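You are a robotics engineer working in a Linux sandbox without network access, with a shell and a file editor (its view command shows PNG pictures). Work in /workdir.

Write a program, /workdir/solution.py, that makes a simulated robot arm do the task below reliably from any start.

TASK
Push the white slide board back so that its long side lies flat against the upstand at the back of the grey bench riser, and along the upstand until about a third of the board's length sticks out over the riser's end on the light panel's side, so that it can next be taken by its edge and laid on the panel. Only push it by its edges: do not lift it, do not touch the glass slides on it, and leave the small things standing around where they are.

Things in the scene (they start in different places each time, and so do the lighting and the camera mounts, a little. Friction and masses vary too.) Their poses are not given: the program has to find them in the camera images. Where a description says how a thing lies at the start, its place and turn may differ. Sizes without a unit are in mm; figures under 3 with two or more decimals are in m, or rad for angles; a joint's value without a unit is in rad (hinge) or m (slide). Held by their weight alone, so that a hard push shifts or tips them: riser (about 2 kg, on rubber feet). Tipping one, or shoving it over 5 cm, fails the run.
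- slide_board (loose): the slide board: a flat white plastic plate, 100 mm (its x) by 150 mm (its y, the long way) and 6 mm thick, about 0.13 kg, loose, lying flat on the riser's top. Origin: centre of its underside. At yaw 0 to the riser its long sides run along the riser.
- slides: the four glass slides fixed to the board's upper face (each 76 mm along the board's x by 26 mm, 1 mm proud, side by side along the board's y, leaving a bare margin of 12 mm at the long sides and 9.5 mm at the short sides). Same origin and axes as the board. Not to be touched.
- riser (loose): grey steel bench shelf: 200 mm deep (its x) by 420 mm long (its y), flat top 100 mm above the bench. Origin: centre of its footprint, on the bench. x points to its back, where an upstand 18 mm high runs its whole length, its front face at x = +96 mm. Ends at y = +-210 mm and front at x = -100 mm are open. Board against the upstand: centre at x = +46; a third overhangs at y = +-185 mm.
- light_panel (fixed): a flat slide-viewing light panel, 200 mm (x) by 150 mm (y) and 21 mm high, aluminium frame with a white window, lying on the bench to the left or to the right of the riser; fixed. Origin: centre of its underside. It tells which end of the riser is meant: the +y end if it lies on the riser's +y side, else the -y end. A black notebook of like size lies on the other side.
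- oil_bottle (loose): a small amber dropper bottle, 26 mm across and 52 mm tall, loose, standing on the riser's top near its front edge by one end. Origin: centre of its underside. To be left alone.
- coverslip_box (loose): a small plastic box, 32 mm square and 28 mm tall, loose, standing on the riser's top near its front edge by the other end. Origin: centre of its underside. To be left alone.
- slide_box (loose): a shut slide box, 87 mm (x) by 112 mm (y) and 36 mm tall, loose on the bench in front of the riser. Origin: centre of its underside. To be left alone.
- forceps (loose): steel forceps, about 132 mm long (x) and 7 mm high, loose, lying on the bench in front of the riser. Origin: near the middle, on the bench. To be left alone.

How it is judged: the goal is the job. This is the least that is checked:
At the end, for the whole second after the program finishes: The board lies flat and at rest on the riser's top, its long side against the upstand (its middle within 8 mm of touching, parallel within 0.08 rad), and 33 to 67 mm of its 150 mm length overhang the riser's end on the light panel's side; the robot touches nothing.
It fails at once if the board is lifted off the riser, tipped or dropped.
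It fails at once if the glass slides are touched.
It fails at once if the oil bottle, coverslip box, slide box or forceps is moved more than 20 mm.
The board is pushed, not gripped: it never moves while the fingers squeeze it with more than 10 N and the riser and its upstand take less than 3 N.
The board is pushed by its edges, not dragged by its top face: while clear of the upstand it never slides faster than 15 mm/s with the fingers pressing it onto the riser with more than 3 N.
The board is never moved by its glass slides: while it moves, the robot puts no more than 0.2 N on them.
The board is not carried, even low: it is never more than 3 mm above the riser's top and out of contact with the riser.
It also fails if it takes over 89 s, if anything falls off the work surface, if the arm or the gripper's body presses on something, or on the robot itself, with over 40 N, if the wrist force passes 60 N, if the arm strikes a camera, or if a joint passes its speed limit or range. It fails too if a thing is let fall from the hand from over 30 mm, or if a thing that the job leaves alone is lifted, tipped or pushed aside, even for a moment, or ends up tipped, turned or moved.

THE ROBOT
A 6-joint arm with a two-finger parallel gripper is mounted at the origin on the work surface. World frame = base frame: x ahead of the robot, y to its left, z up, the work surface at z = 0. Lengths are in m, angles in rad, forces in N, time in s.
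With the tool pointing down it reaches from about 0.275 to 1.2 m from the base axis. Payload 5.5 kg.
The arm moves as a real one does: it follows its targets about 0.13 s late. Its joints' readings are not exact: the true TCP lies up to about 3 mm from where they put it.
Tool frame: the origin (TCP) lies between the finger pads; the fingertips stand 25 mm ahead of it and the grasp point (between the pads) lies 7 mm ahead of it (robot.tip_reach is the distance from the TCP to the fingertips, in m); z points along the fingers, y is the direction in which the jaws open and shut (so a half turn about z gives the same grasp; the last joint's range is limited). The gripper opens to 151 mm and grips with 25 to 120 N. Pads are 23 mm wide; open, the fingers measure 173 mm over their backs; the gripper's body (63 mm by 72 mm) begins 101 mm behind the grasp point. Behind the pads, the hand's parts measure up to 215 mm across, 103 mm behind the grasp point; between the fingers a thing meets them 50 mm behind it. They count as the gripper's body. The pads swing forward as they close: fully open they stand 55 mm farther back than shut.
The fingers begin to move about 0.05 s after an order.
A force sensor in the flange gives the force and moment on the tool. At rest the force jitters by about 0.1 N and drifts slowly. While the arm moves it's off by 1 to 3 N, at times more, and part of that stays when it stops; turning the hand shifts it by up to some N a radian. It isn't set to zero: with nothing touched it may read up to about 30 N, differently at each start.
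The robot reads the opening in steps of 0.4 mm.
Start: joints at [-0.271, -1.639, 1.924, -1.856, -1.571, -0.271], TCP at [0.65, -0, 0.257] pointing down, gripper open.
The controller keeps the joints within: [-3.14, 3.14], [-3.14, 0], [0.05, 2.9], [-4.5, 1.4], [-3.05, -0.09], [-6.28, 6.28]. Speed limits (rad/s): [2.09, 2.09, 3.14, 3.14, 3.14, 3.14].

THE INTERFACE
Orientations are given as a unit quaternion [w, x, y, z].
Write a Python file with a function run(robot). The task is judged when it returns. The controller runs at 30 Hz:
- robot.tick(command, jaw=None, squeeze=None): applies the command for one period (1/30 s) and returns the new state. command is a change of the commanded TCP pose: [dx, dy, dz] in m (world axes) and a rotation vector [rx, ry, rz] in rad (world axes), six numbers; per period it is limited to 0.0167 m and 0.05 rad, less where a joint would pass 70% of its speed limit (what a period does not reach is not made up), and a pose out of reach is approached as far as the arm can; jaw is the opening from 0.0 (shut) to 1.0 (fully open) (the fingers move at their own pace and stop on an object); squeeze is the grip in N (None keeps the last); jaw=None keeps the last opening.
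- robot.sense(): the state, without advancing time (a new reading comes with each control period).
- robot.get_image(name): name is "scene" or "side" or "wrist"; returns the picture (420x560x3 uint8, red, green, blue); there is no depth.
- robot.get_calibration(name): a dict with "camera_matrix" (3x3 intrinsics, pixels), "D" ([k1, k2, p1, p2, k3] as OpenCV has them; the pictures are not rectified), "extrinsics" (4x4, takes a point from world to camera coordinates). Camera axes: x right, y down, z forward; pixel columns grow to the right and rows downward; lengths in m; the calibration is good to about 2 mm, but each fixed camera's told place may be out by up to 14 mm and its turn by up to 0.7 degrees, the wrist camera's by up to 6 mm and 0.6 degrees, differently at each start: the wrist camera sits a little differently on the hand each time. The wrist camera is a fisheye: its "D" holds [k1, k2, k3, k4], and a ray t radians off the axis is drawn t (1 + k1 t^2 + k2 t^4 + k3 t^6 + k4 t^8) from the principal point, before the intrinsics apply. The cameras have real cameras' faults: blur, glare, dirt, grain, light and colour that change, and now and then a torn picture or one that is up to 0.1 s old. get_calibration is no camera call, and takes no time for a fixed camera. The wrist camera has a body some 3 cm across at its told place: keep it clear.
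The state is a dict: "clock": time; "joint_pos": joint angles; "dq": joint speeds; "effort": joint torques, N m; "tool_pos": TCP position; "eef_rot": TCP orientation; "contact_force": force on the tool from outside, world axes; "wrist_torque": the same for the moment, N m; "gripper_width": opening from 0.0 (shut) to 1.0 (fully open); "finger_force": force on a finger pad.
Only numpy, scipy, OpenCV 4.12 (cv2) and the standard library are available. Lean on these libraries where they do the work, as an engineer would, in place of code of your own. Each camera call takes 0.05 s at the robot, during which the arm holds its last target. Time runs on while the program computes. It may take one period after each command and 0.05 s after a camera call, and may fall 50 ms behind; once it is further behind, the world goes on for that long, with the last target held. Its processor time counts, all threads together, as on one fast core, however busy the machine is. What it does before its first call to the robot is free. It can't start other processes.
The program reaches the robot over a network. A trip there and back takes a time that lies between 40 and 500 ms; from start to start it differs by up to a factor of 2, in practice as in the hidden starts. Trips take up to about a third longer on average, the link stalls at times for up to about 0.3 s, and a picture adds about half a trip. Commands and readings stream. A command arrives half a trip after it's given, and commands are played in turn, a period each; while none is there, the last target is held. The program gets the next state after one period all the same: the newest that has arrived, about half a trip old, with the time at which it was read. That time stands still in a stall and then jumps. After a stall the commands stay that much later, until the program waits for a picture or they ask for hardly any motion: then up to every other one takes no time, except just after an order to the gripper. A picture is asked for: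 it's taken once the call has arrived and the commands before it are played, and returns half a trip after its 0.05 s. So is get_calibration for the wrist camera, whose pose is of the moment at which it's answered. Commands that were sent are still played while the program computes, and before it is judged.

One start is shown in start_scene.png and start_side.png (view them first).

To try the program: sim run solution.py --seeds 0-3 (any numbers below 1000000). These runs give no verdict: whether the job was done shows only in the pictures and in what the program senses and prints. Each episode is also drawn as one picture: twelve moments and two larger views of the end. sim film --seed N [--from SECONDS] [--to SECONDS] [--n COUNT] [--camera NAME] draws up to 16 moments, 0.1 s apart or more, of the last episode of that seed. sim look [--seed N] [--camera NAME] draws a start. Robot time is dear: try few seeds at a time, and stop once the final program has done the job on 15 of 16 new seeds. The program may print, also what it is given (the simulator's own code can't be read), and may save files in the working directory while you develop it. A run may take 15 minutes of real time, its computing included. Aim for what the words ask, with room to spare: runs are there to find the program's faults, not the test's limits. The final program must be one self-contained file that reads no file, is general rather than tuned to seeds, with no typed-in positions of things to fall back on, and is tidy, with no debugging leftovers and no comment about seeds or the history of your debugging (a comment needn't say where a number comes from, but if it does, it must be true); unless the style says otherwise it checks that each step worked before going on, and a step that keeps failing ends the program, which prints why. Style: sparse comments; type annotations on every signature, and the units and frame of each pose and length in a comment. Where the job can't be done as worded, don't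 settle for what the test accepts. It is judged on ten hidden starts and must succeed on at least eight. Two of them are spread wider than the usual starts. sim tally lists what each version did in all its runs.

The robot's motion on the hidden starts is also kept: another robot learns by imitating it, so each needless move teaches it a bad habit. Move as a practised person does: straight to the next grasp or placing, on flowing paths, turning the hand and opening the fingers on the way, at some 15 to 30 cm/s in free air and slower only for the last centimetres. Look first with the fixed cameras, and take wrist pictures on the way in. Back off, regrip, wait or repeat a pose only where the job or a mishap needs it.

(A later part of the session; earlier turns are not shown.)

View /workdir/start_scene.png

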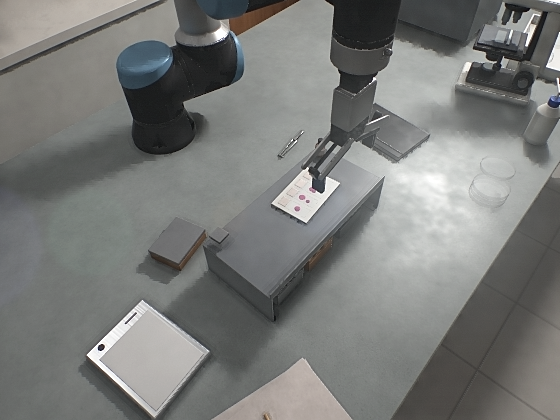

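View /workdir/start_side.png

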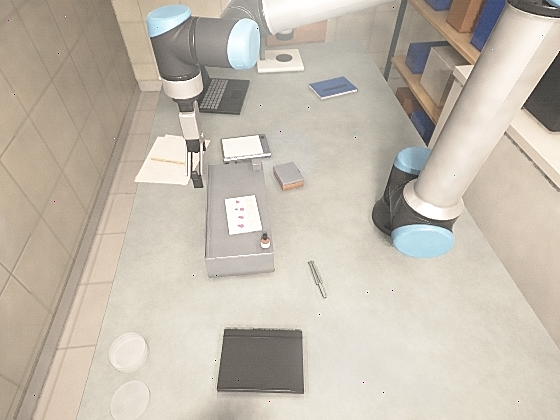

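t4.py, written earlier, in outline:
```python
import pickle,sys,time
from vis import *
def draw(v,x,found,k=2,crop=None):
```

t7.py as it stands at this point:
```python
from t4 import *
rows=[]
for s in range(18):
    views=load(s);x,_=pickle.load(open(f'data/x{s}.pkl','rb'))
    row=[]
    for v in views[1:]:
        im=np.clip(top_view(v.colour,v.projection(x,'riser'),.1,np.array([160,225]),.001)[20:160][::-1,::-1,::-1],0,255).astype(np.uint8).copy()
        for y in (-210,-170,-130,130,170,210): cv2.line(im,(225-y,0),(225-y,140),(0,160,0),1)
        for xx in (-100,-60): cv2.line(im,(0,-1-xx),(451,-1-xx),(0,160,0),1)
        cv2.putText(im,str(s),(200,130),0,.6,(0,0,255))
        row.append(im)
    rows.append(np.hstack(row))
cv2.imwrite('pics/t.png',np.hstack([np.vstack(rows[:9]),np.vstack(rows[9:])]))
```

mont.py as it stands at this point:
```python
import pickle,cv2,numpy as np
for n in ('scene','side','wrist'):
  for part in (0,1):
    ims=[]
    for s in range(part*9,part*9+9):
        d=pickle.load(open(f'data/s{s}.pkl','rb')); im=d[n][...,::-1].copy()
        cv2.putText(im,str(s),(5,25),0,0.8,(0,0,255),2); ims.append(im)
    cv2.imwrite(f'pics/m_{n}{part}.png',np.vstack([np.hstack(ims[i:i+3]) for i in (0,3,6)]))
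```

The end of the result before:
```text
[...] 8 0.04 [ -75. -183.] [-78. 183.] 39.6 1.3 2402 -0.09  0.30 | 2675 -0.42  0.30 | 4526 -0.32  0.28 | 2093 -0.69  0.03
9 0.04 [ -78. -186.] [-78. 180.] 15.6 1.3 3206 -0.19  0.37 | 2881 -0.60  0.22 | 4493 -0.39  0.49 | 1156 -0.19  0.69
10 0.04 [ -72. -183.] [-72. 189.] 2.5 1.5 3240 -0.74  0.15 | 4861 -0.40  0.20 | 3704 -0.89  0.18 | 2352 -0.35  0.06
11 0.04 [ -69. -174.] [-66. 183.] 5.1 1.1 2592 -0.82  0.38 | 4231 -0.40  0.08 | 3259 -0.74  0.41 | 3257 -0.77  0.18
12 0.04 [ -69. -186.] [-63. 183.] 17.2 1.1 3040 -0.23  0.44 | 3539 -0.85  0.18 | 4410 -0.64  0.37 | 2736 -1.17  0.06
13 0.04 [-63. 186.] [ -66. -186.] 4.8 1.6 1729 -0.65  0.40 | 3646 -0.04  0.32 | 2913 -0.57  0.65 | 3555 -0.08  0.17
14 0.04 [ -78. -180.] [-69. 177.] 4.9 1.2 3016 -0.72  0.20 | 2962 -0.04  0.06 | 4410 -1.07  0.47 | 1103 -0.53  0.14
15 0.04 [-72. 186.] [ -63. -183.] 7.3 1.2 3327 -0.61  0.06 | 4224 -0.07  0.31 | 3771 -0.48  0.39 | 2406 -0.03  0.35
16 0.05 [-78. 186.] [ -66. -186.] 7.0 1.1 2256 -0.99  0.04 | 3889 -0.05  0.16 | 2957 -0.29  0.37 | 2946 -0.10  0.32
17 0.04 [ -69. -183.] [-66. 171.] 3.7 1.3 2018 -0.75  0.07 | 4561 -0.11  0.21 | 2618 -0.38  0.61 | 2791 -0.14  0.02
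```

```bash
cd /workdir; cat > t7.py <<'E'
from t4 import *
rows=[]
for s in range(18):
    views=load(s);x,_=pickle.load(open(f'data/x{s}.pkl','rb'))
    row=[]
    for v in views[1:]:
        im=np.clip(top_view(v.colour,v.projection(x,'riser'),.02,np.array([75,225]),.003)[::-1,::-1,::-1],0,255).astype(np.uint8).copy()
        cv2.putText(im,str(s),(200,140),0,.6,(0,0,255))
        row.append(im)
    rows.append(np.hstack(row))
cv2.imwrite('pics/t.png',np.hstack([np.vstack(rows[:9]),np.vstack(rows[9:])]))
E
python3 t7.py
```

View /workdir/pics/t.png

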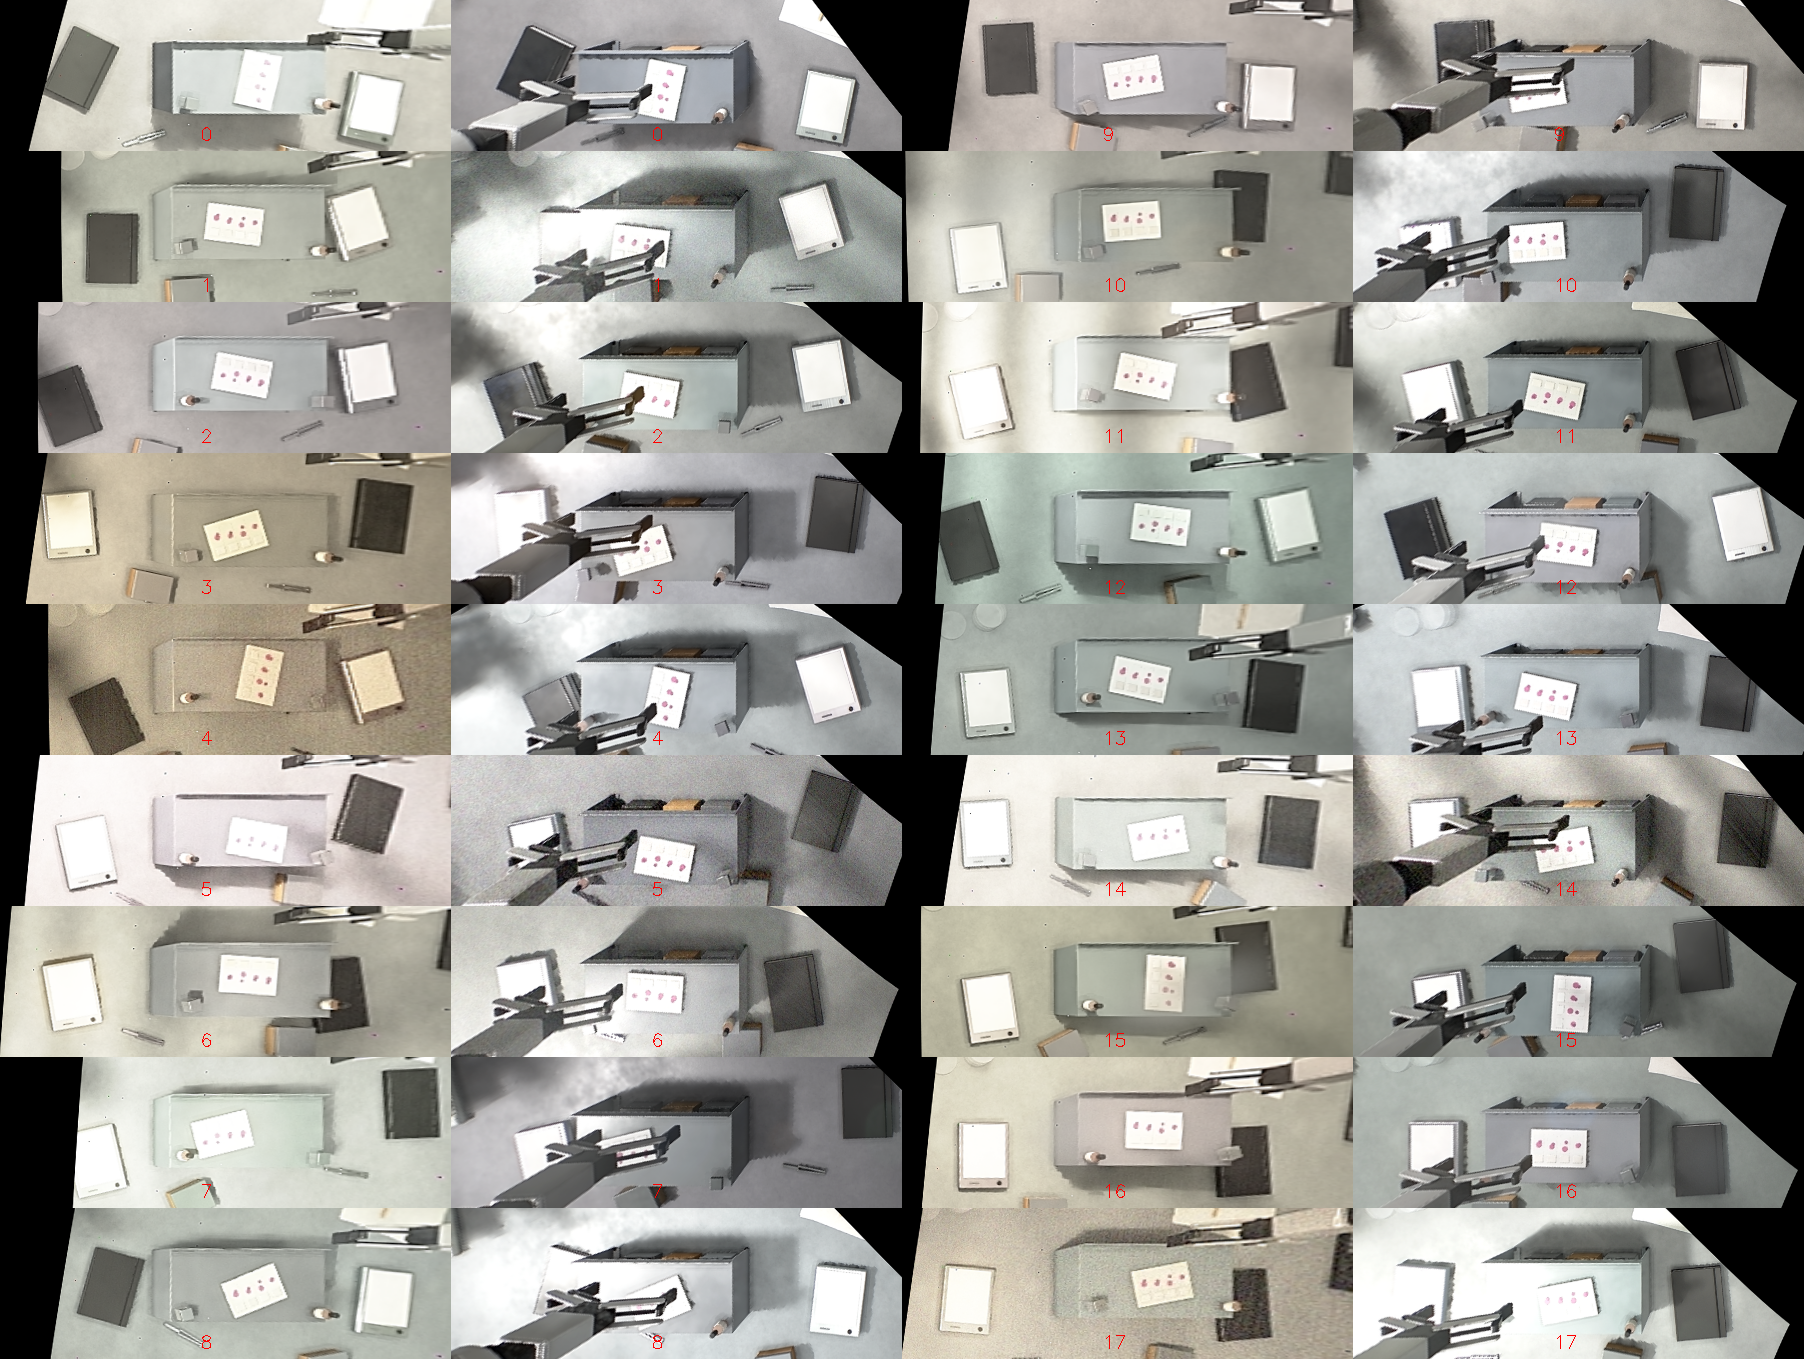

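```bash
cd /workdir; cat > solution.py <<'E'
"""Push the slide board back against the riser's upstand, then along it over the light panel's end.

Edge models of the riser, the board and the fingertips are fitted to the pictures together with the
cameras' mounting errors. The board is pushed with two fingertips held just above the riser's top.

Lengths are in m, angles in rad, forces in N. A planar pose is (x, y, yaw). Frames:
  world  the robot's base, as its joint readings have it
  riser  centre of its footprint on the bench; x towards the upstand
  board  the riser's frame moved to the board's centre and yaw; z still counts from the bench
  hand   the tool frame; x towards the wrist camera, y along the jaws' travel, z along the fingers
"""
from __future__ import annotations

from dataclasses import dataclass
from typing import Any, Sequence

import cv2
import numpy as np
from numpy.lib.stride_tricks import sliding_window_view
from scipy import ndimage, optimize
from scipy.spatial.transform import Rotation

Array = np.ndarray
Vector = Sequence[float] | Array
State = dict[str, Any]
Solid = tuple[str, Array]  # a frame's name and the corners of a convex solid in it, m

# Sizes and heights in the riser's frame, m
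RISER_HALF, RISER_TOP = np.array([0.100, 0.210]), 0.100
WALL_X, WALL_TOP = 0.096, 0.118
BOARD_HALF, BOARD_TOP = np.array([0.050, 0.075]), 0.106
BOTTLE_RADIUS, BOX_HALF, BOX_TOP = 0.013, 0.016, 0.128
WINDOW_HALF, NOTEBOOK_HALF, PANEL_TOP = (0.080, 0.064), (0.105, 0.074), 0.021
GOAL_Y = RISER_HALF[1] - BOARD_HALF[1] / 3

# Sizes in the hand's frame, m
FULL_OPENING, PUSH_OPENING, TURN_OPENING = 0.151, 0.060, 0.122
PAD_HALF, FINGER_THICKNESS, KNUCKLE_WIDTH = 0.0115, 0.011, 0.044
TIP_REACH, LINK_LENGTH = 0.025, 0.0793

# Heights of the fingertips above the riser's top, m
PUSH_HEIGHT, FEEL_HEIGHT, HOVER_HEIGHT, TRAVEL_HEIGHT = 0.0022, 0.0038, 0.015, 0.045
RUN_UP = 0.008  # m, from the fingers to the board's edge where they are set down
STAND_OFF = 0.002  # m, from the board to the upstand where the push slows down to feel for it
STEEPEST_PUSH = 0.6  # rad, board yaw on the riser beyond which it is first turned on the spot

RATE = 30  # Hz
FREE_SPEED, TURN_RATE = 0.25, 1.3  # m/s, rad/s
TOUCH_FORCE, BLOCKED_FORCE = 5.0, 12.0  # N
MAX_MOVES, TIME_LIMIT = 9, 75.0  # count, s

# The estimate: the riser's pose and height error (world), the board's pose (riser), and for each
# camera the error of its told pose (rotation vector and shift, in the camera's axes).
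RISER, HEIGHT, BOARD = slice(0, 3), 3, slice(4, 7)
CAMERAS = {"wrist": slice(7, 13), "side": slice(13, 19), "scene": slice(19, 25)}
GRID = 0.003  # m, cell of the coarse searches


class Failure(Exception):
    pass


# ---------------------------------------------------------------- geometry

def frame(pose: Vector, z: float = 0.0) -> Array:
    """4x4 transform of a planar pose (m, rad) at height z (m), into the frame they are given in."""
    c, s = np.cos(pose[2]), np.sin(pose[2])
    return np.array([[c, -s, 0, pose[0]], [s, c, 0, pose[1]], [0, 0, 1, z], [0, 0, 0, 1.0]])


def compose(outer: Vector, inner: Vector) -> Array:
    """Planar poses (m, rad) given relative to `outer`, in the frame that `outer` is given in."""
    (x, y, yaw), (u, v, turn) = np.transpose(outer), np.transpose(inner)
    c, s = np.cos(yaw), np.sin(yaw)
    return np.stack([x + c * u - s * v, y + s * u + c * v, yaw + turn], axis=-1)


def fold(yaw: float) -> float:
    """The yaw (rad) nearest zero that a half turn makes alike."""
    return (yaw + np.pi / 2) % np.pi - np.pi / 2


def project(matrix: Array, points: Array) -> Array:
    """Pixels of points (m) in the frame that the 3x4 matrix projects from."""
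    h = points @ matrix[:, :3].T + matrix[:, 3]
    return h[..., :2] / h[..., 2:]


def corners(xs: Vector, ys: Vector, zs: Vector) -> Array:
    return np.array([[x, y, z] for x in xs for y in ys for z in zs])


def peak(scores: Array) -> Array:
    return np.array(np.unravel_index(np.argmax(scores), scores.shape))


def tool_frame(state: State) -> Array:
    """4x4 transform from the hand to the world, m."""
    tool = np.eye(4)
    tool[:3, :3] = Rotation.from_quat(np.roll(state["eef_rot"], -1)).as_matrix()
    tool[:3, 3] = state["tool_pos"]
    return tool


def tip_depth(opening: float) -> float:
    """The fingertips' z in the hand's frame (m) at an opening (m): they swing on parallel links."""
    return TIP_REACH - LINK_LENGTH + float(np.sqrt(LINK_LENGTH**2 - (opening / 2) ** 2))


def wall_gap(board: Vector) -> Array:
    """Distance (m) from the board's rearmost corner to the upstand, for board poses in the riser's frame."""
    x, _, yaw = np.transpose(board)
    return WALL_X - x - BOARD_HALF[0] * np.abs(np.cos(yaw)) - BOARD_HALF[1] * np.abs(np.sin(yaw))


# ---------------------------------------------------------------- models

@dataclass
class Edge:
    """A straight edge in its body's frame, m."""
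    start: Vector
    end: Vector
    across: Vector  # direction across the edge; to its brighter side if `signed`
    signed: bool = False
    facing: Vector | None = None  # the side from which alone it shows
    sigma: float = 1.0  # its relative uncertainty in a picture

    def points(self, spacing: float, least: int = 1) -> Array:
        length = np.linalg.norm(np.subtract(self.end, self.start))
        return np.linspace(self.start, self.end, max(least, round(length / spacing)) + 1)

    def shows_from(self, eye: Array) -> bool:
        return self.facing is None or (eye - self.start) @ self.facing > 0.02


def rectangle(half: Vector, z: float, shade: int) -> list[Edge]:
    """A level rectangle (m, own frame), brighter (+1) or darker (-1) than its ground, or either (0)."""
    (x, y), inwards = half, -shade or 1
    return [edge for s in (-1, 1) for edge in (
        Edge((s * x, -0.94 * y, z), (s * x, 0.94 * y, z), (s * inwards, 0, 0), shade != 0),
        Edge((-0.94 * x, s * y, z), (0.94 * x, s * y, z), (0, s * inwards, 0), shade != 0))]


def riser_edges() -> list[Edge]:
    x, y = RISER_HALF
    edges = [Edge((x, -y, WALL_TOP), (x, y, WALL_TOP), (-1, 0, 0), True),
             Edge((WALL_X, -y, WALL_TOP), (WALL_X, y, WALL_TOP), (1, 0, 0), True, sigma=2.0),
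             Edge((-x, -y, RISER_TOP), (-x, y, RISER_TOP), (1, 0, 0))]
    for end in (-y, y):
        edges += [Edge((-x, end, RISER_TOP), (WALL_X - 0.01, end, RISER_TOP), (0, 1, 0)),
                  Edge((-x, end, 0.003), (x, end, 0.003), (0, 1, 0), facing=(0, np.sign(end), 0), sigma=3.0),
                  Edge((x, end, 0.01), (x, end, WALL_TOP), (0, 1, 0), facing=(1, 0, 0), sigma=3.0)]
    return edges


def finger_edges(opening: float) -> list[Edge]:
    """The dark fingertips' outline as the wrist camera sees it (m, hand) at an opening (m)."""
    x, z, edges = PAD_HALF, tip_depth(opening), []
    for s in (-1, 1):
        pad, back, inwards = s * opening / 2, s * (opening / 2 + 0.0093), (0, -s, 0)
        edges += [Edge((x, pad + s * 0.0035, z), (x, pad + s * 0.008, z), (0, 0, 1), True, sigma=0.7),
                  Edge((x, back, z - 0.004), (x, back, z - 0.022), (0, s, 0), True, sigma=0.7),
                  Edge((0.002 - x, pad, z), (x - 0.002, pad, z), inwards, True, inwards, 0.7),
                  Edge((-x, pad, z - 0.002), (-x, pad, z - 0.018), inwards, True, inwards, 1.5)]
    return edges


def hand_solids(opening: float) -> list[Solid]:
    """What the gripper hides (m, hand) at an opening (m)."""
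    y, z, depth, body = opening / 2, tip_depth(opening), (-0.012, 0.012), (-0.037, 0.037)
    links = [(0.008, -0.094), (y + 0.010, z - 0.034), (y + 0.020, z - 0.034),
             (y + KNUCKLE_WIDTH, z - 0.044), (y + KNUCKLE_WIDTH, z - 0.058), (0.038, -0.125)]
    parts = [np.vstack([corners(depth, body, (-0.100,)), corners((-0.032, 0.032), body, (-0.14, -0.15))])]
    for s in (-1, 1):
        parts.append(corners(depth, (s * y, s * (y + FINGER_THICKNESS)), (z, z - 0.04)))
        parts.append(np.array([[a, s * b, c] for a in depth for b, c in links]))
    return [("hand", part) for part in parts]


def block(body: str, half: Array, low: float, high: float) -> Solid:
    """A box about a body's origin between two heights (m, that body's frame)."""
    return body, corners((-half[0], half[0]), (-half[1], half[1]), (low, high))


BOARD_EDGES, RISER_EDGES = rectangle(BOARD_HALF, BOARD_TOP, 1), riser_edges()
BOARD_SOLID = block("board", BOARD_HALF, RISER_TOP, BOARD_TOP)


# ---------------------------------------------------------------- pictures

class View:
    """An undistorted picture. Its methods take the estimate `x` and the name of a frame."""

    def __init__(self, name: str, image: Array, calibration: dict[str, Array], state: State) -> None:
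        self.name, self.told = name, calibration["extrinsics"]  # world to camera, m
        self.tool, self.opening = tool_frame(state), state["gripper_width"] * FULL_OPENING
        lens, distortion = calibration["camera_matrix"], calibration["D"]
        self.lens, size = lens.copy(), image.shape[1::-1]
        if name == "wrist":
            border = np.array([120, 90])  # pixels
            self.lens[:2, 2] += border
            maps = cv2.fisheye.initUndistortRectifyMap(
                lens, distortion, np.eye(3), self.lens, (size + 2 * border).tolist(), cv2.CV_32FC1)
        else:
            maps = cv2.initUndistortRectifyMap(lens, distortion, None, lens, size, cv2.CV_32FC1)
        self.colour = cv2.remap(image, *maps, cv2.INTER_CUBIC).astype(np.float32)
        self.grey = cv2.transform(self.colour, np.full((1, 3), 1 / 3))
        covered = cv2.remap(np.ones(image.shape[:2], np.float32), *maps, cv2.INTER_NEAREST)
        self.inside = cv2.erode(covered, np.ones((5, 5)))

    def to_camera(self, x: Array, body: str) -> Array:
        """4x4 transform from a frame to the camera's, m."""
        error, correction = x[CAMERAS[self.name]], np.eye(4)
        correction[:3, :3], correction[:3, 3] = cv2.Rodrigues(error[:3])[0], error[3:]
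        transform = correction @ self.told
        if body == "hand":
            return transform @ self.tool
        if body != "world":
            transform = transform @ frame(x[RISER], x[HEIGHT])
        return transform @ frame(x[BOARD]) if body == "board" else transform

    def projection(self, x: Array, body: str) -> Array:
        return self.lens @ self.to_camera(x, body)[:3]

    def unhidden(self, x: Array, margin: int, solids: Sequence[Solid] = ()) -> Array:
        """1 where a pixel is `margin` pixels clear of the gripper and of the solids, else 0."""
        hidden = np.zeros(self.inside.shape, np.uint8)
        for body, points in [*hand_solids(self.opening), *solids]:
            pixels = np.round(project(self.projection(x, body), points)).astype(np.int32)
            cv2.fillConvexPoly(hidden, cv2.convexHull(pixels), 1)
        return self.inside * (1 - cv2.dilate(hidden, np.ones((2 * margin + 1,) * 2)))


def top_view(image: Array, projection: Array, z: float, cells: Array, step: float = GRID) -> Array:
    """The plane at height z (m) of the projection's frame: rows along x, `cells` of `step` (m) each way."""
    plane = np.array([[0, step, -cells[0] * step], [step, 0, -cells[1] * step], [0, 0, z], [0, 0, 1]])
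    size = (2 * cells[::-1] + 1).tolist()
    return cv2.warpPerspective(image, projection @ plane, size, flags=cv2.INTER_LINEAR | cv2.WARP_INVERSE_MAP)


def edge_field(image: Array) -> tuple[Array, Array]:
    """Brightness slopes along the columns' and the rows' index, scaled so that faint edges count too."""
    du, dv = (cv2.Sobel(image, -1, *order, scale=1 / 8) for order in ((1, 0), (0, 1)))
    strength = cv2.blur(cv2.magnitude(du, dv), (3, 3)) + 2.0
    return du / strength, dv / strength


def sweep(view: View, x: Array, body: str, centre: Vector, edges: list[Edge], reach: Vector, yaws: Vector,
          step: float = GRID, solids: Sequence[Solid] = ()) -> Array:
    """Scores [yaw, x, y] of a model's level edges within `reach` of `centre` (m, in the frame `body`)."""
    to_camera = view.to_camera(x, body) @ frame((*centre, 0))
    projection, eye = view.lens @ to_camera[:3], np.linalg.inv(to_camera)[:3, 3]
    edges = [edge for edge in edges if edge.start[2] == edge.end[2] and edge.shows_from(eye)]
    cells = np.round(np.divide(reach, step)).astype(int)
    rim = int(max(np.hypot(*p[:2]) for edge in edges for p in (edge.start, edge.end)) / step) + 2
    smooth = cv2.GaussianBlur(view.grey, (0, 0), 1.3 if view.name == "wrist" else 0.6)
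    unhidden, fields = view.unhidden(x, 4, solids), {}
    for z in {edge.start[2] for edge in edges}:
        plane, mask = (top_view(image, projection, z, cells + rim, step) for image in (smooth, unhidden))
        fields[z] = [slope * mask for slope in edge_field(plane)]
    scores = np.zeros((len(yaws), *(2 * cells + 1)), np.float32)
    for edge in edges:
        points, (along_y, along_x) = edge.points(0.012, 8)[:, :2], fields[edge.start[2]]
        for score, yaw in zip(scores, yaws):
            turn = frame((0, 0, yaw))[:2, :2]
            nx, ny = (turn @ edge.across[:2]).tolist()
            i, j = (np.round(points @ turn.T / step).astype(int) + rim).T
            total = sliding_window_view(nx * along_x + ny * along_y, score.shape)[i, j].sum(axis=0)
            score += (total if edge.signed else np.abs(total)) / np.sqrt(len(points) * edge.sigma)
    return scores


def pixel_normals(projection: Array, starts: Array, ends: Array, across: Array) -> Array:
    """Unit normals in the picture of edges (m, the projection's frame), on the side of `across`."""
    a, b, beside = (project(projection, p) for p in (starts, ends, starts + 1e-3 * across))
    normals = (b - a)[..., ::-1] * (1, -1) / np.linalg.norm(b - a, axis=-1, keepdims=True)
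    return normals * np.sign(((beside - a) * normals).sum(axis=-1, keepdims=True))


class Sightings:
    """Where short pieces of a body's edges show, within `reach` pixels of where the estimate has them."""

    def __init__(self, view: View, x: Array, body: str, reach: float) -> None:
        self.view, self.body = view, body
        edges = {"riser": RISER_EDGES, "board": BOARD_EDGES, "hand": finger_edges(view.opening)}[body]
        mask = view.inside if body == "hand" else view.unhidden(x, 2, [BOARD_SOLID] if body == "riser" else [])
        projection, eye = view.projection(x, body), np.linalg.inv(view.to_camera(x, body))[:3, 3]
        pieces = []
        for edge in edges:
            if edge.shows_from(eye):
                points = edge.points(0.025 if view.name == "wrist" else 0.045)
                pieces += [(a, b, edge.across, edge.signed, edge.sigma) for a, b in zip(points, points[1:])]
        starts, ends, across, signed, sigmas = map(np.array, zip(*pieces))
        normals = pixel_normals(projection, starts, ends, across)

        offsets = np.arange(-reach - 1.5, reach + 1.6, 0.5)  # pixels
        lines = np.linspace(project(projection, starts), project(projection, ends), 20, axis=1)
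        strips = (lines[:, :, None] + offsets[:, None] * normals[:, None, None]).astype(np.float32)
        grey = cv2.remap(view.grey, strips.reshape(-1, len(offsets), 2), None, cv2.INTER_LINEAR)
        slopes = 2 * ndimage.gaussian_filter1d(grey.reshape(strips.shape[:3]), 1.4, order=1, mode="nearest")
        slope = np.where(signed[:, None], slopes.mean(axis=1), np.abs(slopes.mean(axis=1)))
        crest = (slope[:, 1:-1] > slope[:, :-2]) & (slope[:, 1:-1] >= slope[:, 2:])
        merit = crest * np.sqrt(np.maximum(slope[:, 1:-1], 0)) * np.exp(-(offsets[1:-1] / reach) ** 2)
        rows, best = np.arange(len(pieces)), merit.argmax(axis=1) + 1
        before, top, after = (slope[rows, best + k] for k in (-1, 0, 1))
        shifts = offsets[best] + 0.25 * (after - before) / np.maximum(2 * top - before - after, 1e-6)
        noise = slopes[rows, :, best].std(axis=1) + 0.5

        in_view = cv2.remap(mask, lines.astype(np.float32), None, cv2.INTER_NEAREST).min(axis=1) > 0
        found = in_view & (merit.max(axis=1) > 0) & (top > 0.8 * noise)
        self.expected = int(in_view.sum())
        self.points, self.across = (starts + ends)[found] / 2, across[found]  # m, the body's frame
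        self.normals = normals[found]
        self.pixels = project(projection, self.points) + shifts[found, None] * self.normals
        self.sigmas = sigmas[found] * np.hypot(0.5, noise[found] / top[found])

    def errors(self, x: Array) -> Array:
        offsets = project(self.view.projection(x, self.body), self.points) - self.pixels
        return (offsets * self.normals).sum(axis=1) / self.sigmas


def confirmed(sightings: list[Sightings], x: Array, body: str) -> bool:
    """Whether enough of the body's edges, in both directions, show where the estimate has them."""
    own = [s for s in sightings if s.body == body]
    counts = sum((s.across[np.abs(s.errors(x)) < 2, :2] != 0).sum(axis=0) for s in own)
    return counts.min() >= 2 and counts.sum() >= 0.45 * sum(s.expected for s in own)


def fit(views: list[View], x: Array, prior: Array, covariance: Array,
        reaches: Vector) -> tuple[Array, Array, list[Sightings]]:
    """Refines the estimate, seeking edges within each of `reaches` (wrist pixels) in turn."""
    whiten = np.linalg.inv(np.linalg.cholesky(covariance))

    def residuals(trial: Array) -> Array:
        errors = np.concatenate([s.errors(trial) for s in sightings])
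        return np.concatenate([2 * np.sign(errors) * np.sqrt(np.log1p(errors**2 / 4)), whiten @ (trial - prior)])

    for reach in reaches:
        sightings = []
        for view in views:
            if view.name == "wrist":
                sightings += [Sightings(view, x, body, reach) for body in ("riser", "board", "hand")]
            else:
                sightings += [Sightings(view, x, body, max(1.5, reach / 2)) for body in ("riser", "board")]
        result = optimize.least_squares(residuals, x, method="lm", x_scale=0.003, ftol=1e-3, max_nfev=130)
        x = result.x
    return x, np.linalg.inv(result.jac.T @ result.jac), sightings


# ---------------------------------------------------------------- finding things

def find_camera_shift(view: View, x: Array) -> Array:
    """The wrist camera's shift (m, camera axes) that lays the finger model on the fingers."""
    field = edge_field(cv2.GaussianBlur(view.grey, (0, 0), 1.2))
    shifts = np.mgrid[-9:9.1:0.75, -9:9.1:0.75, -8:8.1:2].reshape(3, -1).T / 1000
    projection, scores = view.projection(x, "hand"), np.zeros(len(shifts))
    shifts_in_hand = shifts @ view.to_camera(x, "hand")[:3, :3]
    for edge in finger_edges(view.opening):
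        normal = pixel_normals(projection, *map(np.array, (edge.start, edge.end, edge.across)))
        pixels = project(projection, edge.points(0.004, 4) + shifts_in_hand[:, None]).astype(np.float32)
        scores += cv2.remap(normal[0] * field[0] + normal[1] * field[1], pixels, None, cv2.INTER_LINEAR).mean(axis=1)
    return shifts[scores.argmax()]


def find_stains(views: list[View], x: Array) -> Array:
    """Middle of the slides' pink stains (x, y in m, world), sought on the bench around the hand."""
    centre, cells, total = views[0].tool[:2, 3], np.array([130, 150]), 0
    for view in views:
        tint = np.log(cv2.GaussianBlur(view.colour, (0, 0), 1.0) + 20)
        red, green, blue = cv2.split(tint - cv2.blur(tint, (31, 31)))
        pink = np.clip(np.minimum(red - green, 3 * (blue - green)) - 0.04, 0, 0.1) * view.unhidden(x, 4)
        plane = top_view(pink, view.projection(x, "world") @ frame((*centre, 0)), BOARD_TOP, cells)
        total = total + np.sqrt(cv2.GaussianBlur(plane, (0, 0), 12))
    return centre + (peak(total) - cells) * GRID


def first_guess(views: list[View]) -> Array:
    """A coarse estimate. Each camera may see the whole scene shifted; the first, the wrist's, is trusted."""
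    x = np.zeros(25)
    x[CAMERAS["wrist"]][3:] = find_camera_shift(views[0], x)
    slack = 11  # cells by which a camera's view may be shifted
    window, centre = 2 * slack + 1, find_stains(views, x)

    yaws = np.arange(-np.pi / 2, np.pi / 2, 0.04)
    boards = [sweep(view, x, "world", centre, BOARD_EDGES, (0.093, 0.093), yaws) for view in views]
    total = sum(ndimage.maximum_filter(b, (1, size, size)) for b, size in zip(boards, (3, 17, 17)))
    total = ndimage.uniform_filter(total, (1, 5, 5))[:, slack:-slack, slack:-slack]
    k, i, j = peak(total)
    centre, board_yaw = centre + (np.array([i, j]) - total.shape[1] // 2) * GRID, yaws[k]
    boards = [board[k, i:i + window, j:j + window] for board in boards]

    yaws = np.arange(-0.48, 0.481, 0.016)
    risers = [sweep(view, x, "world", centre, RISER_EDGES, (0.105, 0.19), yaws) for view in views]
    size, total = np.array(risers[0].shape[1:]) - 2 * slack, 0
    for riser, board in zip(risers, boards):
        likely = zip(*np.unravel_index(np.argsort(board, axis=None)[-40:], board.shape))
        total = total + np.max([riser[:, a:a + size[0], b:b + size[1]] + board[a, b] for a, b in likely], axis=0)
    k, i, j = peak(total)
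    shifts = [(peak(riser[max(k - 1, 0):k + 2, i:i + window, j:j + window].max(axis=0) + board) - slack) * GRID
              for riser, board in zip(risers, boards)]

    apart = (np.array([i, j]) - size // 2) * GRID  # m, world, from the board to the riser
    x[RISER] = *(centre + apart + shifts[0]), yaws[k]
    x[BOARD] = compose((0, 0, -yaws[k]), (*-apart, board_yaw))
    for view, shift in zip(views[1:], shifts[1:]):
        x[CAMERAS[view.name]][3:] = view.told[:3, :2] @ (shift - shifts[0])
    return x


def find_riser_ends(views: list[View], x: Array) -> Array:
    """The estimate with the riser slid along its length to where its ends fit best; the board stays."""
    step, reach = 0.0015, 0.15  # m, along the riser's y
    scores = sum(sweep(view, x, "riser", (0, 0), RISER_EDGES, (step, reach), [0.0], step)[0].max(axis=0)
                 * (2 if view.name == "wrist" else 1) for view in views)
    slide, x = scores.argmax() * step - reach, x.copy()
    x[RISER] = compose(x[RISER], (0, slide, 0))
    x[BOARD][1] -= slide
    return x


def find_small_things(views: list[View], x: Array) -> tuple[Array, Array]:
    """The bottle's and the coverslip box's centres (x, y in m, riser), sought in the front corners."""
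    cells = np.round(RISER_HALF / GRID).astype(int)
    places = np.mgrid[-cells[0]:cells[0] + 1, -cells[1]:cells[1] + 1].transpose(1, 2, 0) * GRID
    on_top = (np.abs(places) < RISER_HALF - BOTTLE_RADIUS).all(axis=2)
    sought = on_top & (places[..., 0] < -RISER_HALF[0] / 3) & (np.abs(places[..., 1]) > RISER_HALF[1] / 2)
    lid, bottle, box = rectangle((BOX_HALF, BOX_HALF), BOX_TOP, 0), 0, 0
    for view in views:
        projection, unhidden = view.projection(x, "riser"), view.unhidden(x, 2)
        red, green, blue = cv2.split(np.log(view.colour + 20))
        blobs = []
        for cue, height in ((green, 0.003), (red - blue, 0.024), (-green, 0.045)):  # label, amber glass, cap
            plane, mask = (top_view(image, projection, RISER_TOP + height, cells) for image in (cue, unhidden))
            blob = cv2.GaussianBlur(plane, (0, 0), 1.5) - cv2.GaussianBlur(plane, (0, 0), 4.5)
            blobs.append(np.maximum(blob, 0) * mask)
        bottle = bottle + np.sqrt(blobs[1] * blobs[2]) + np.cbrt(np.prod(blobs, axis=0))
        box = box + sweep(view, x, "riser", (0, 0), lid, RISER_HALF, np.arange(0, np.pi / 2, 0.2), GRID, [BOARD_SOLID])
    bottle_at = places[tuple(peak(bottle * sought))]
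    return bottle_at, places[tuple(peak(box.max(axis=0) * sought * (places[..., 1] * bottle_at[1] < 0)))]


def panel_evidence(views: list[View], x: Array) -> float:
    """Positive if a bright window lies beyond the riser's +y end and a dark notebook beyond the other."""
    reach, yaws, evidence = np.array([0.16, 0.19]), np.arange(-0.63, 0.64, 0.07), 0.0
    solids = [block("riser", RISER_HALF, 0.0, WALL_TOP), block("hand", np.array([0.06, 0.06]), -0.5, -0.15)]
    for side in (-1, 1):
        centre = (0, side * (RISER_HALF[1] + WINDOW_HALF[1] + reach[1]))  # m, riser
        for half, shade in ((WINDOW_HALF, 1), (NOTEBOOK_HALF, -1)):
            edges = rectangle(half, PANEL_TOP, shade)
            scores = sum(sweep(view, x, "riser", centre, edges, reach, yaws, 0.006, solids) for view in views)
            evidence += side * shade * float(scores.max())
    return evidence


class Scene:
    """What is known of the bench; `x` is the estimate."""

    def __init__(self, robot: Any) -> None:
        self.robot = robot
        self.calibrations = {name: robot.get_calibration(name) for name in CAMERAS}
        self.mount = self.calibrations["wrist"]["extrinsics"] @ tool_frame(robot.sense())  # hand to camera, m
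        if not any(self.survey() for _ in range(3)):
            raise Failure("the riser, the board or the light panel cannot be made out")

    @property
    def board(self) -> Array:
        """The board's planar pose in the riser's frame (m, rad), its yaw folded."""
        return np.array([*self.x[BOARD][:2], fold(self.x[BOARD][2])])

    def picture(self, name: str) -> View:
        image, state = self.robot.get_image(name), self.robot.sense()
        calibration = self.calibrations[name]
        if name == "wrist":
            calibration = {**calibration, "extrinsics": self.mount @ np.linalg.inv(tool_frame(state))}
        return View(name, image, calibration, state)

    def survey(self) -> bool:
        side, scene, wrist = (self.picture(name) for name in ("side", "scene", "wrist"))
        views = [wrist, side, scene]
        guess, prior = first_guess(views), np.zeros(25)
        prior[:BOARD.stop] = guess[:BOARD.stop]
        spreads = [1, 1, 1, 0.002, 1, 1, 1] + [0.005] * 3 + [0.003] * 3 + ([0.006] * 3 + [0.007] * 3) * 2  # m, rad
        covariance = np.diag(np.square(spreads))
        guess = find_riser_ends(views, fit(views, guess, prior, covariance, (6, 4))[0])
        self.x, self.covariance, sightings = fit(views, guess, prior, covariance, (4, 2.5))
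        self.bottle, self.box = find_small_things(views, self.x)
        evidence = panel_evidence([side, scene], self.x)
        self.side = 1 if evidence > 0 else -1
        return abs(evidence) > 2 and all(confirmed(sightings, self.x, body) for body in ("riser", "board"))

    def look(self) -> None:
        """Finds the board again near where it is expected, with more cameras if the wrist's will not do."""
        for names, reach in ((["wrist"], 0.03), (["wrist"], 0.06), (list(CAMERAS), 0.09), (list(CAMERAS), 0.15)):
            if self.track([self.picture(name) for name in names], reach):
                return
        raise Failure("the board cannot be found again")

    def track(self, views: list[View], reach: float) -> bool:
        """Updates the estimate if the board shows within `reach` (m) of its expected place on the riser."""
        guess = self.x.copy()
        yaws = guess[BOARD][2] + np.arange(-10 * reach, 10 * reach + 0.01, 0.03)
        scores = sum(sweep(view, guess, "riser", guess[BOARD][:2], BOARD_EDGES, (reach, reach), yaws, 0.002)
                     for view in views)
        k, *cell = peak(scores)
        guess[BOARD] = *(guess[BOARD][:2] + (np.array(cell) - scores.shape[1] // 2) * 0.002), yaws[k]
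        drift = np.zeros(25)
        drift[:BOARD.stop] = 0.0015, 0.0015, 0.004, 0.0004, reach, reach, 10 * reach  # m, rad
        x, covariance, sightings = fit(views, guess, self.x, self.covariance + np.diag(drift**2), (6, 3))
        if not confirmed(sightings, x, "board"):
            return False
        self.x, self.covariance = x, covariance
        return True


# ---------------------------------------------------------------- planning

@dataclass
class Stroke:
    """One push: the hand's and the board's planar poses along it, in the riser's frame (m, rad)."""
    name: str
    opening: float  # m
    speed: float  # m/s
    hand: Array
    board: Array
    release: Vector  # planar pose that frees the fingers, relative to the hand's last
    cost: float = 0.0  # m, how far it departs from the plainest way


def straight_push(name: str, speed: float, board: Array, hold: Vector, cost: float = 0.0) -> Stroke:
    """Both fingers on one edge, the hand at the planar pose `hold` in the board's frame (m, rad)."""
    hand = compose(board, hold)
    hand = np.vstack([compose(hand[0], (-RUN_UP, 0, 0)), hand])
    return Stroke(name, PUSH_OPENING, speed, hand, board, (-0.004, 0, 0), cost)


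def push_back(start: Array, offset: float) -> Stroke:
    """From the board's pose `start` (riser) to the upstand, the hand `offset` (m) along its front edge."""
    # The board is let run sideways as it would pivoting on its rear corner, so that it cannot wedge.
    board = np.linspace(start, (0, start[1] + 0.065 * start[2], 0), 20)
    gap = float(wall_gap(start))
    board[:, 0] += wall_gap(board) - np.linspace(gap, min(gap, STAND_OFF), len(board))
    lagging_side = np.clip(0.08 * start[2], -0.02, 0.02)
    return straight_push("back", 0.07, board, (-BOARD_HALF[0] - PAD_HALF, offset, 0), abs(offset - lagging_side))


def push_along(start: Array, goal_y: float) -> Stroke:
    """From the board's pose `start` along the upstand to `goal_y` (m), both in the riser's frame."""
    way = np.sign(goal_y - start[1])
    board = np.linspace(start, (WALL_X - BOARD_HALF[0], goal_y, 0), 20)
    stroke = straight_push("along", 0.12, board, (-0.005, -way * (BOARD_HALF[1] + PAD_HALF), way * np.pi / 2))
    # The fingers drift towards the upstand, and their friction keeps the board against it.
    stroke.hand[:, 0] += np.linspace(0, 0.004, len(stroke.hand))
    return stroke


def turn(start: Array, end_yaw: float, shift: float) -> Stroke:
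    """Turns the board from `start` to `end_yaw`, moving it `shift` in y (m, rad, riser).

    The fingers stay wider than the board and push its two long edges opposite ways.
    """
    board = np.linspace(start, (start[0], start[1], end_yaw), 30)
    turned = np.abs(board[:, 2] - start[2])
    board[:, 1] += shift * np.minimum(turned / 0.6, 1)
    room = np.minimum(wall_gap(start) + 0.02 * turned, 0.007)
    board[:, 0] -= np.maximum.accumulate(np.maximum(room - wall_gap(board), 0))
    way, half = np.sign(end_yaw - start[2]), TURN_OPENING / 2
    play = np.arccos(BOARD_HALF[0] / np.hypot(half, PAD_HALF)) - np.arctan2(PAD_HALF, half)  # rad
    square = -np.copysign(np.pi / 2, start[2])
    hand = np.vstack([compose(start, (0, 0, square)), compose(board, (0, 0, square + way * play))])
    return Stroke("turn", TURN_OPENING, 0.07, hand, board, (0, 0, -0.1 * way), abs(shift) + 0.03 * turned[-1])


def distance(poses: Array, half: Vector, point: Array) -> float:
    """Least distance (m) from a point to a rectangle of `half` sizes moving through planar poses (riser)."""
    towards = np.column_stack([point - poses[:, :2], np.zeros(len(poses))])
    local = compose(poses * (0, 0, -1), towards)[:, :2]
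    return float(np.linalg.norm(np.maximum(np.abs(local) - half, 0), axis=1).min())


def clearance(stroke: Stroke, scene: Scene) -> float:
    """Least distance (m) from the hand and the board to the small things; the knuckles pass over the box."""
    things = ((scene.bottle, BOTTLE_RADIUS, KNUCKLE_WIDTH), (scene.box, BOX_HALF * np.sqrt(2), FINGER_THICKNESS))
    return min(min(distance(stroke.hand, (PAD_HALF, stroke.opening / 2 + width), centre),
                   distance(stroke.board[3:], BOARD_HALF, centre)) - radius for centre, radius, width in things)


def plan(scene: Scene) -> Stroke | None:
    """The next push, or None when the board lies as it should."""
    board, goal_y = scene.board, scene.side * GOAL_Y
    if abs(board[2]) > STEEPEST_PUSH:
        options = [turn(board, end_yaw, shift) for end_yaw in (0, np.copysign(np.pi, board[2]))
                   for shift in np.linspace(-0.04, 0.04, 9)]
    elif abs(board[2]) > 0.035 or WALL_X - BOARD_HALF[0] - board[0] > 0.004:
        options = [push_back(board, offset) for offset in np.linspace(-0.028, 0.028, 15)]
    elif abs(board[1] - goal_y) > 0.008:
        options = [push_along(board, goal_y)]
    else:
        return None
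    best = min(options, key=lambda stroke: stroke.cost + 6 * max(0.0, 0.015 - clearance(stroke, scene)))
    if clearance(best, scene) <= 0:
        raise Failure("there is no room to push the board without touching the bottle or the box")
    return best


# ---------------------------------------------------------------- moving

def bezier(*controls: Array) -> Array:
    u, points = np.linspace(0, 1, 40)[:, None], list(controls)
    while len(points) > 1:
        points = [(1 - u) * a + u * b for a, b in zip(points, points[1:])]
    return points[0]


def timed(path: Array, speed: float, ramp: float) -> Array:
    """One arm pose (world) per period along a path, at `speed` (m/s), easing in and out over `ramp` (s)."""
    steps = np.diff(path, axis=0) / (speed, speed, TURN_RATE, speed)
    times = np.concatenate([[0], np.cumsum(np.linalg.norm(steps, axis=1))])
    window = np.hanning(round(ramp * RATE) + 2)[1:-1]
    even = np.linspace(0, times[-1], int(times[-1] * RATE) + 2)
    eased = np.convolve(np.pad(even, len(window) - 1, "edge"), window / window.sum(), "valid")[1:]
    return np.column_stack([np.interp(eased, times, column) for column in path.T])


class Arm:
    """Moves the hand, pointing down. An arm pose is the TCP's (x, y, yaw, z) in the world (m, rad)."""

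    def __init__(self, robot: Any, scene: Scene) -> None:
        self.robot, self.scene, self.state = robot, scene, robot.sense()
        tool = tool_frame(self.state)
        self.pose = np.array([*tool[:2, 3], np.arctan2(tool[1, 0], tool[0, 0]), tool[2, 3]])  # as commanded
        self.opening = self.state["gripper_width"] * FULL_OPENING  # m, as commanded
        self.rest_force = self.state["contact_force"]  # N, world
        self.felt_top: float | None = None  # m, world z at which the fingertips met the riser
        self.release: Vector = (0, 0, 0)

    def place(self, hand: Array, height: float, opening: float) -> Array:
        """Arm poses for planar hand poses (riser), the tips `height` (m) over its top at an opening (m)."""
        top = RISER_TOP if self.felt_top is None else self.felt_top
        return np.insert(compose(self.scene.x[RISER], hand), 3, top + height + tip_depth(opening), axis=-1)

    def step(self, pose: Array) -> Array:
        """Commands an arm pose (world) for one period; returns the force from outside (N, world)."""
        dx, dy, turn_by, dz = pose - self.pose
        self.state = self.robot.tick([dx, dy, dz, 0, 0, turn_by], jaw=min(self.opening / FULL_OPENING, 1.0))
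        self.pose = pose
        return self.state["contact_force"] - self.rest_force

    def follow(self, path: Array, speed: float, ramp: float) -> bool:
        """Follows arm poses (world) at `speed` (m/s); if something resists, goes back a little and fails."""
        poses = timed(np.vstack([self.pose, path]), speed, ramp)
        for k, pose in enumerate(poses):
            if np.linalg.norm(self.step(pose)) > BLOCKED_FORCE and k > RATE // 2:
                for earlier in poses[k - RATE // 2:k][::-1]:
                    self.step(earlier)
                return False
        return True

    def feel(self, direction: Array, travel: float, speed: float, lead: float) -> Array | None:
        """Creeps up to `travel` (m) along a world direction; returns the TCP's place (m, world) at a touch.

        The arm is stiff and its readings late, so the command never leads them by more than `lead` (m).
        """
        start, way, done = self.pose, np.insert(direction, 2, 0), 0.0
        for _ in range(int((4 * travel / speed + 2) * RATE)):
            reached = (self.state["tool_pos"] - np.delete(start, 2)) @ direction
            done = max(done, min(done + speed / RATE, reached + lead, travel))
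            if -self.step(start + done * way) @ direction > TOUCH_FORCE:
                touch = self.state["tool_pos"]
                self.step(start + (min(reached, done) - lead) * way)
                return touch
            if reached > travel - 0.0002:
                break
        return None

    def travel(self, goal: Array, opening: float) -> None:
        """Frees the fingers and arcs over to the arm pose `goal` (world), setting the opening (m) on the way."""
        free = np.append(compose(self.pose[:3], self.release), self.pose[3])
        deepest = min(opening, self.opening)
        safe_z, high_z = (self.place(np.zeros(3), height, deepest)[3] for height in (0.012, TRAVEL_HEIGHT))
        over_goal = np.append(goal[:3], max(high_z, goal[3] + 0.4 * (free[3] - goal[3]), goal[3]))
        over_start = np.append(free[:3], high_z) if free[3] < high_z else (free + over_goal) / 2
        for pose in timed(np.vstack([self.pose, bezier(free, over_start, over_goal, goal)]), FREE_SPEED, 0.5):
            if pose[3] > safe_z:
                self.opening = opening
            self.step(pose)
        self.release = (0, 0, 0)
        for _ in range(8):
            self.step(self.pose)

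    def approach(self, stroke: Stroke) -> None:
        self.travel(self.place(stroke.hand[0], HOVER_HEIGHT, stroke.opening), stroke.opening)

    def withdraw(self) -> None:
        behind = compose(self.pose[:3], (-0.02, 0, 0))
        self.travel(np.append(behind, self.place(np.zeros(3), TRAVEL_HEIGHT, self.opening)[3]), self.opening)

    def is_over(self, stroke: Stroke) -> bool:
        """Whether the hand hovers where the stroke starts, its fingers set for it."""
        off = self.place(stroke.hand[0], HOVER_HEIGHT, stroke.opening) - self.pose
        opening = self.robot.sense()["gripper_width"] * FULL_OPENING
        return np.hypot(*off[:2]) < 0.03 and abs(off[2]) < 0.3 and abs(opening - stroke.opening) < 0.001

    def set_down(self, stroke: Stroke) -> bool:
        """Lowers the fingertips beside the board, feeling for the riser's top the first time."""
        self.rest_force = self.robot.sense()["contact_force"]
        tips = compose(stroke.hand[0], corners((0.008,), (-stroke.opening / 2, stroke.opening / 2), (0,)))
        must_feel = self.felt_top is None and tips[:, 0].max() > -RISER_HALF[0]
        height = FEEL_HEIGHT if self.felt_top is None else PUSH_HEIGHT
        low = self.place(stroke.hand[0], height, stroke.opening)
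        if not self.follow(bezier(self.pose, np.append(low[:3], self.pose[3]), low), 0.05, 0.3):
            return False
        if must_feel:
            touch = self.feel(np.array([0, 0, -1.0]), 2 * FEEL_HEIGHT, 0.003, 0.0008)
            if touch is None:
                raise Failure("the riser's top is not where the fingers should meet it")
            self.felt_top = touch[2] - tip_depth(stroke.opening)
            for pose in np.linspace(self.pose, self.place(stroke.hand[0], PUSH_HEIGHT, stroke.opening), 4)[1:]:
                self.step(pose)
        return True

    def push(self, stroke: Stroke) -> bool:
        if not self.set_down(stroke):
            return False
        self.release = stroke.release
        if not self.follow(self.place(stroke.hand, PUSH_HEIGHT, stroke.opening), stroke.speed, 0.5):
            self.felt_top = None
            return False
        if stroke.name == "back":
            self.feel(frame(self.scene.x[RISER])[:3, 0], STAND_OFF + 0.003, 0.005, 0.0012)
        return True


def place_board(robot: Any) -> None:
    scene = Scene(robot)
    arm, stroke = Arm(robot, scene), plan(scene)
    for _ in range(MAX_MOVES):
        if stroke is None:
            arm.withdraw()
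        else:
            arm.approach(stroke)
        scene.look()
        stroke = plan(scene)
        if stroke is None:
            overhang = scene.side * scene.board[1] + BOARD_HALF[1] - RISER_HALF[1]
            print(f"Done: the board lies against the upstand and overhangs by {1000 * overhang:.0f} mm.")
            return
        if robot.sense()["clock"] > TIME_LIMIT:
            break
        if arm.is_over(stroke):
            if arm.push(stroke):
                scene.x[BOARD] = stroke.board[-1]
                stroke = plan(scene)
            else:
                print(f"The push '{stroke.name}' met resistance; looking again.")
                stroke = None
    raise Failure("the board does not come to lie as it should")


def run(robot: Any) -> None:
    cv2.setNumThreads(1)
    try:
        place_board(robot)
    except Failure as failure:
        print(f"Stopped: {failure}.")
E
cat > off.py <<'E'
import pickle,sys,time,numpy as np
import solution as S
np.set_printoptions(precision=1,suppress=True,linewidth=200)
class Fake:
    def __init__(s,d): s.d=d
    def get_image(s,n): return s.d[n]
    def get_calibration(s,n): return s.d[n+'_cal']
    def sense(s): return s.d['s0']
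pe=S.panel_evidence
def pe2(v,x):
    global ev,tp; t=time.process_time(); ev=pe(v,x); tp=time.process_time()-t; return ev
S.panel_evidence=pe2
for s in range(18):
    d=pickle.load(open(f'data/s{s}.pkl','rb')); t=time.process_time()
    sc=S.Scene(Fake(d)); t1=time.process_time(); st=S.plan(sc)
    print(s,'%.2f %.2f %.3f'%(t1-t,tp,time.process_time()-t1),sc.x[:7]*1e3,sc.x[10:13]*1e3,'ev %.1f'%ev,sc.bottle*1e3,sc.box*1e3,st.name,'%.0f'%(1e3*S.clearance(st,sc)),st.hand[0]*1e3,st.hand[-1]*1e3)
E
OMP_NUM_THREADS=1 python3 off.py
```

```text
0 1.15 0.07 0.005 [ 563.9   34.4  113.1   -0.7   -5.9  -19.8 1361.8] [-3.8  1.6 -1.9] ev -33.5 [ -69. -186.] [-72. 144.] turn 59 [  -5.9  -19.8 -209. ] [   -5.9   -19.8 -2018.8]
1 0.80 0.05 0.002 [ 559.3   71.2 -111.1    3.2   -3.5   40.3 -126.1] [ 2.6  3.7 -2.9] ev -19.4 [ -75. -183.] [-72. 189.] back 55 [ -73.9   37.1 -126.1] [-17.5  20.1   0. ]
2 0.77 0.04 0.003 [ 546.9    2.6  -94.3    0.4   -2.7   27.1 -177.8] [-0.3  4.2 -0.3] ev -19.5 [-75. 183.] [ -75. -186.] back 72 [ -73.9   23.6 -177.8] [-17.5  -0.5   0. ]
3 0.78 0.05 0.002 [485.6  31.2  24.5  -0.3 -13.3  41.6 290.7] [-0.   0.  -4.2] ev 22.9 [ -69. -183.] [-69. 180.] back 43 [-85.7  40.8 290.7] [-17.5  80.5   0. ]
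4 0.79 0.05 0.003 [ 574.3   43.1  -96.    -0.7   -0.6  -24.1 1358.2] [-0.7 -2.5  2. ] ev -26.4 [-63. 177.] [ -72. -189.] turn 67 [  -0.6  -24.1 -212.6] [   -1.1   -24.1 -2018.8]
5 0.77 0.05 0.002 [ 507.2  -13.1  -47.7   -0.3  -27.5  -13.9 -180.5] [ 1.1 -4.4 -0.7] ev 12.9 [-78. 186.] [ -75. -183.] back 74 [ -98.7  -17.2 -180.5] [-17.5 -41.6   0. ]
6 0.77 0.05 0.002 [523.1 -60.9 -25.    0.6  14.8  16.  -68.2] [ 1.3  1.6 -6.2] ev 11.7 [ -66. -183.] [-81. 177.] back 78 [-54.8  16.7 -68.2] [-17.5   7.6   0. ]
7 0.79 0.05 0.003 [503.9 129.9 -58.4   0.1  -7.8  68.6 245.5] [-2.   0.6 -3.1] ev 14.8 [-63. 177.] [ -72. -189.] back 15 [-76.2  55.6 245.5] [-17.5  88.6   0. ]
8 0.88 0.05 0.002 [535.8  99.7  75.9  -0.8 -13.5 -13.8 388.4] [-1.7  1.6 -2.6] ev -19.2 [ -75. -183.] [-78. 183.] back 76 [-85.4 -21.6 388.4] [-17.5  31.5   0. ]
9 0.84 0.05 0.003 [485.   89.3  70.3  -0.1   3.3  49.6 173.9] [ 1.9  0.4 -3.2] ev -32.2 [ -78. -186.] [-78. 180.] back 45 [-67.3  49.4 173.9] [-17.5  72.9   0. ]
10 0.93 0.05 0.003 [491.  -89.6 -80.3  -0.7  10.8  72.6  77. ] [-4.4  2.3  1.5] ev 14.0 [ -72. -183.] [-72. 189.] back 33 [-59.1  75.3  77. ] [-17.5  85.6   0. ]
11 0.88 0.05 0.003 [ 578.3  -73.3 -108.     0.9   -9.1   26.5 -205.8] [1.2 4.2 1.7] ev 21.6 [ -69. -180.] [-66. 183.] back 59 [ -80.4   25.1 -205.8] [-17.5  -2.8   0. ]
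12 0.81 0.06 0.003 [ 523.8    2.7  -73.2   -0.8    7.   -16.2 -128.5] [-0.8 -1.1 -6.3] ev -27.4 [ -69. -186.] [-63. 186.] back 72 [ -63.4  -19.2 -128.5] [-17.5 -36.5   0. ]
13 0.85 0.05 0.003 [ 629.9   -8.2  -55.1    0.2  -11.3   40.3 -213.9] [ 2.1  2.9 -4.5] ev 28.4 [-63. 186.] [ -66. -186.] back 57 [ -82.7   39.4 -213.9] [-17.5  10.4   0. ]
14 0.93 0.05 0.003 [491.3  63.9  92.3  -0.3 -11.4 -18.8 181.6] [ 0.8  3.  -2.4] ev 22.5 [ -78. -180.] [-69. 177.] back 76 [-82.6 -15.7 181.6] [-17.5   9.    0. ]
15 0.89 0.06 0.003 [ 506.8  -40.  -106.5    0.5   -9.3  -24.8 1507.9] [-5.6 -0.1 -5.8] ev 25.3 [-72. 186.] [ -63. -183.] turn 54 [ -9.3 -24.8 -62.9] [   -9.3   -24.8 -2018.8]
16 0.87 0.05 0.003 [587.3 -37.9 -32.5   0.4  -3.4   7.6 -24.8] [-1.8  4.2 -4.3] ev 26.2 [-78. 186.] [ -66. -183.] back 89 [-72.9   9.4 -24.8] [-17.5   6.    0. ]
17 0.84 0.05 0.002 [575.7 -88.9 -26.4   0.1  -8.6 -11.  187.1] [-1.4 -2.2 -6.3] ev 21.2 [ -69. -183.] [-66. 174.] back 84 [-79.9  -8.2 187.1] [-17.5  17.1   0. ]
```

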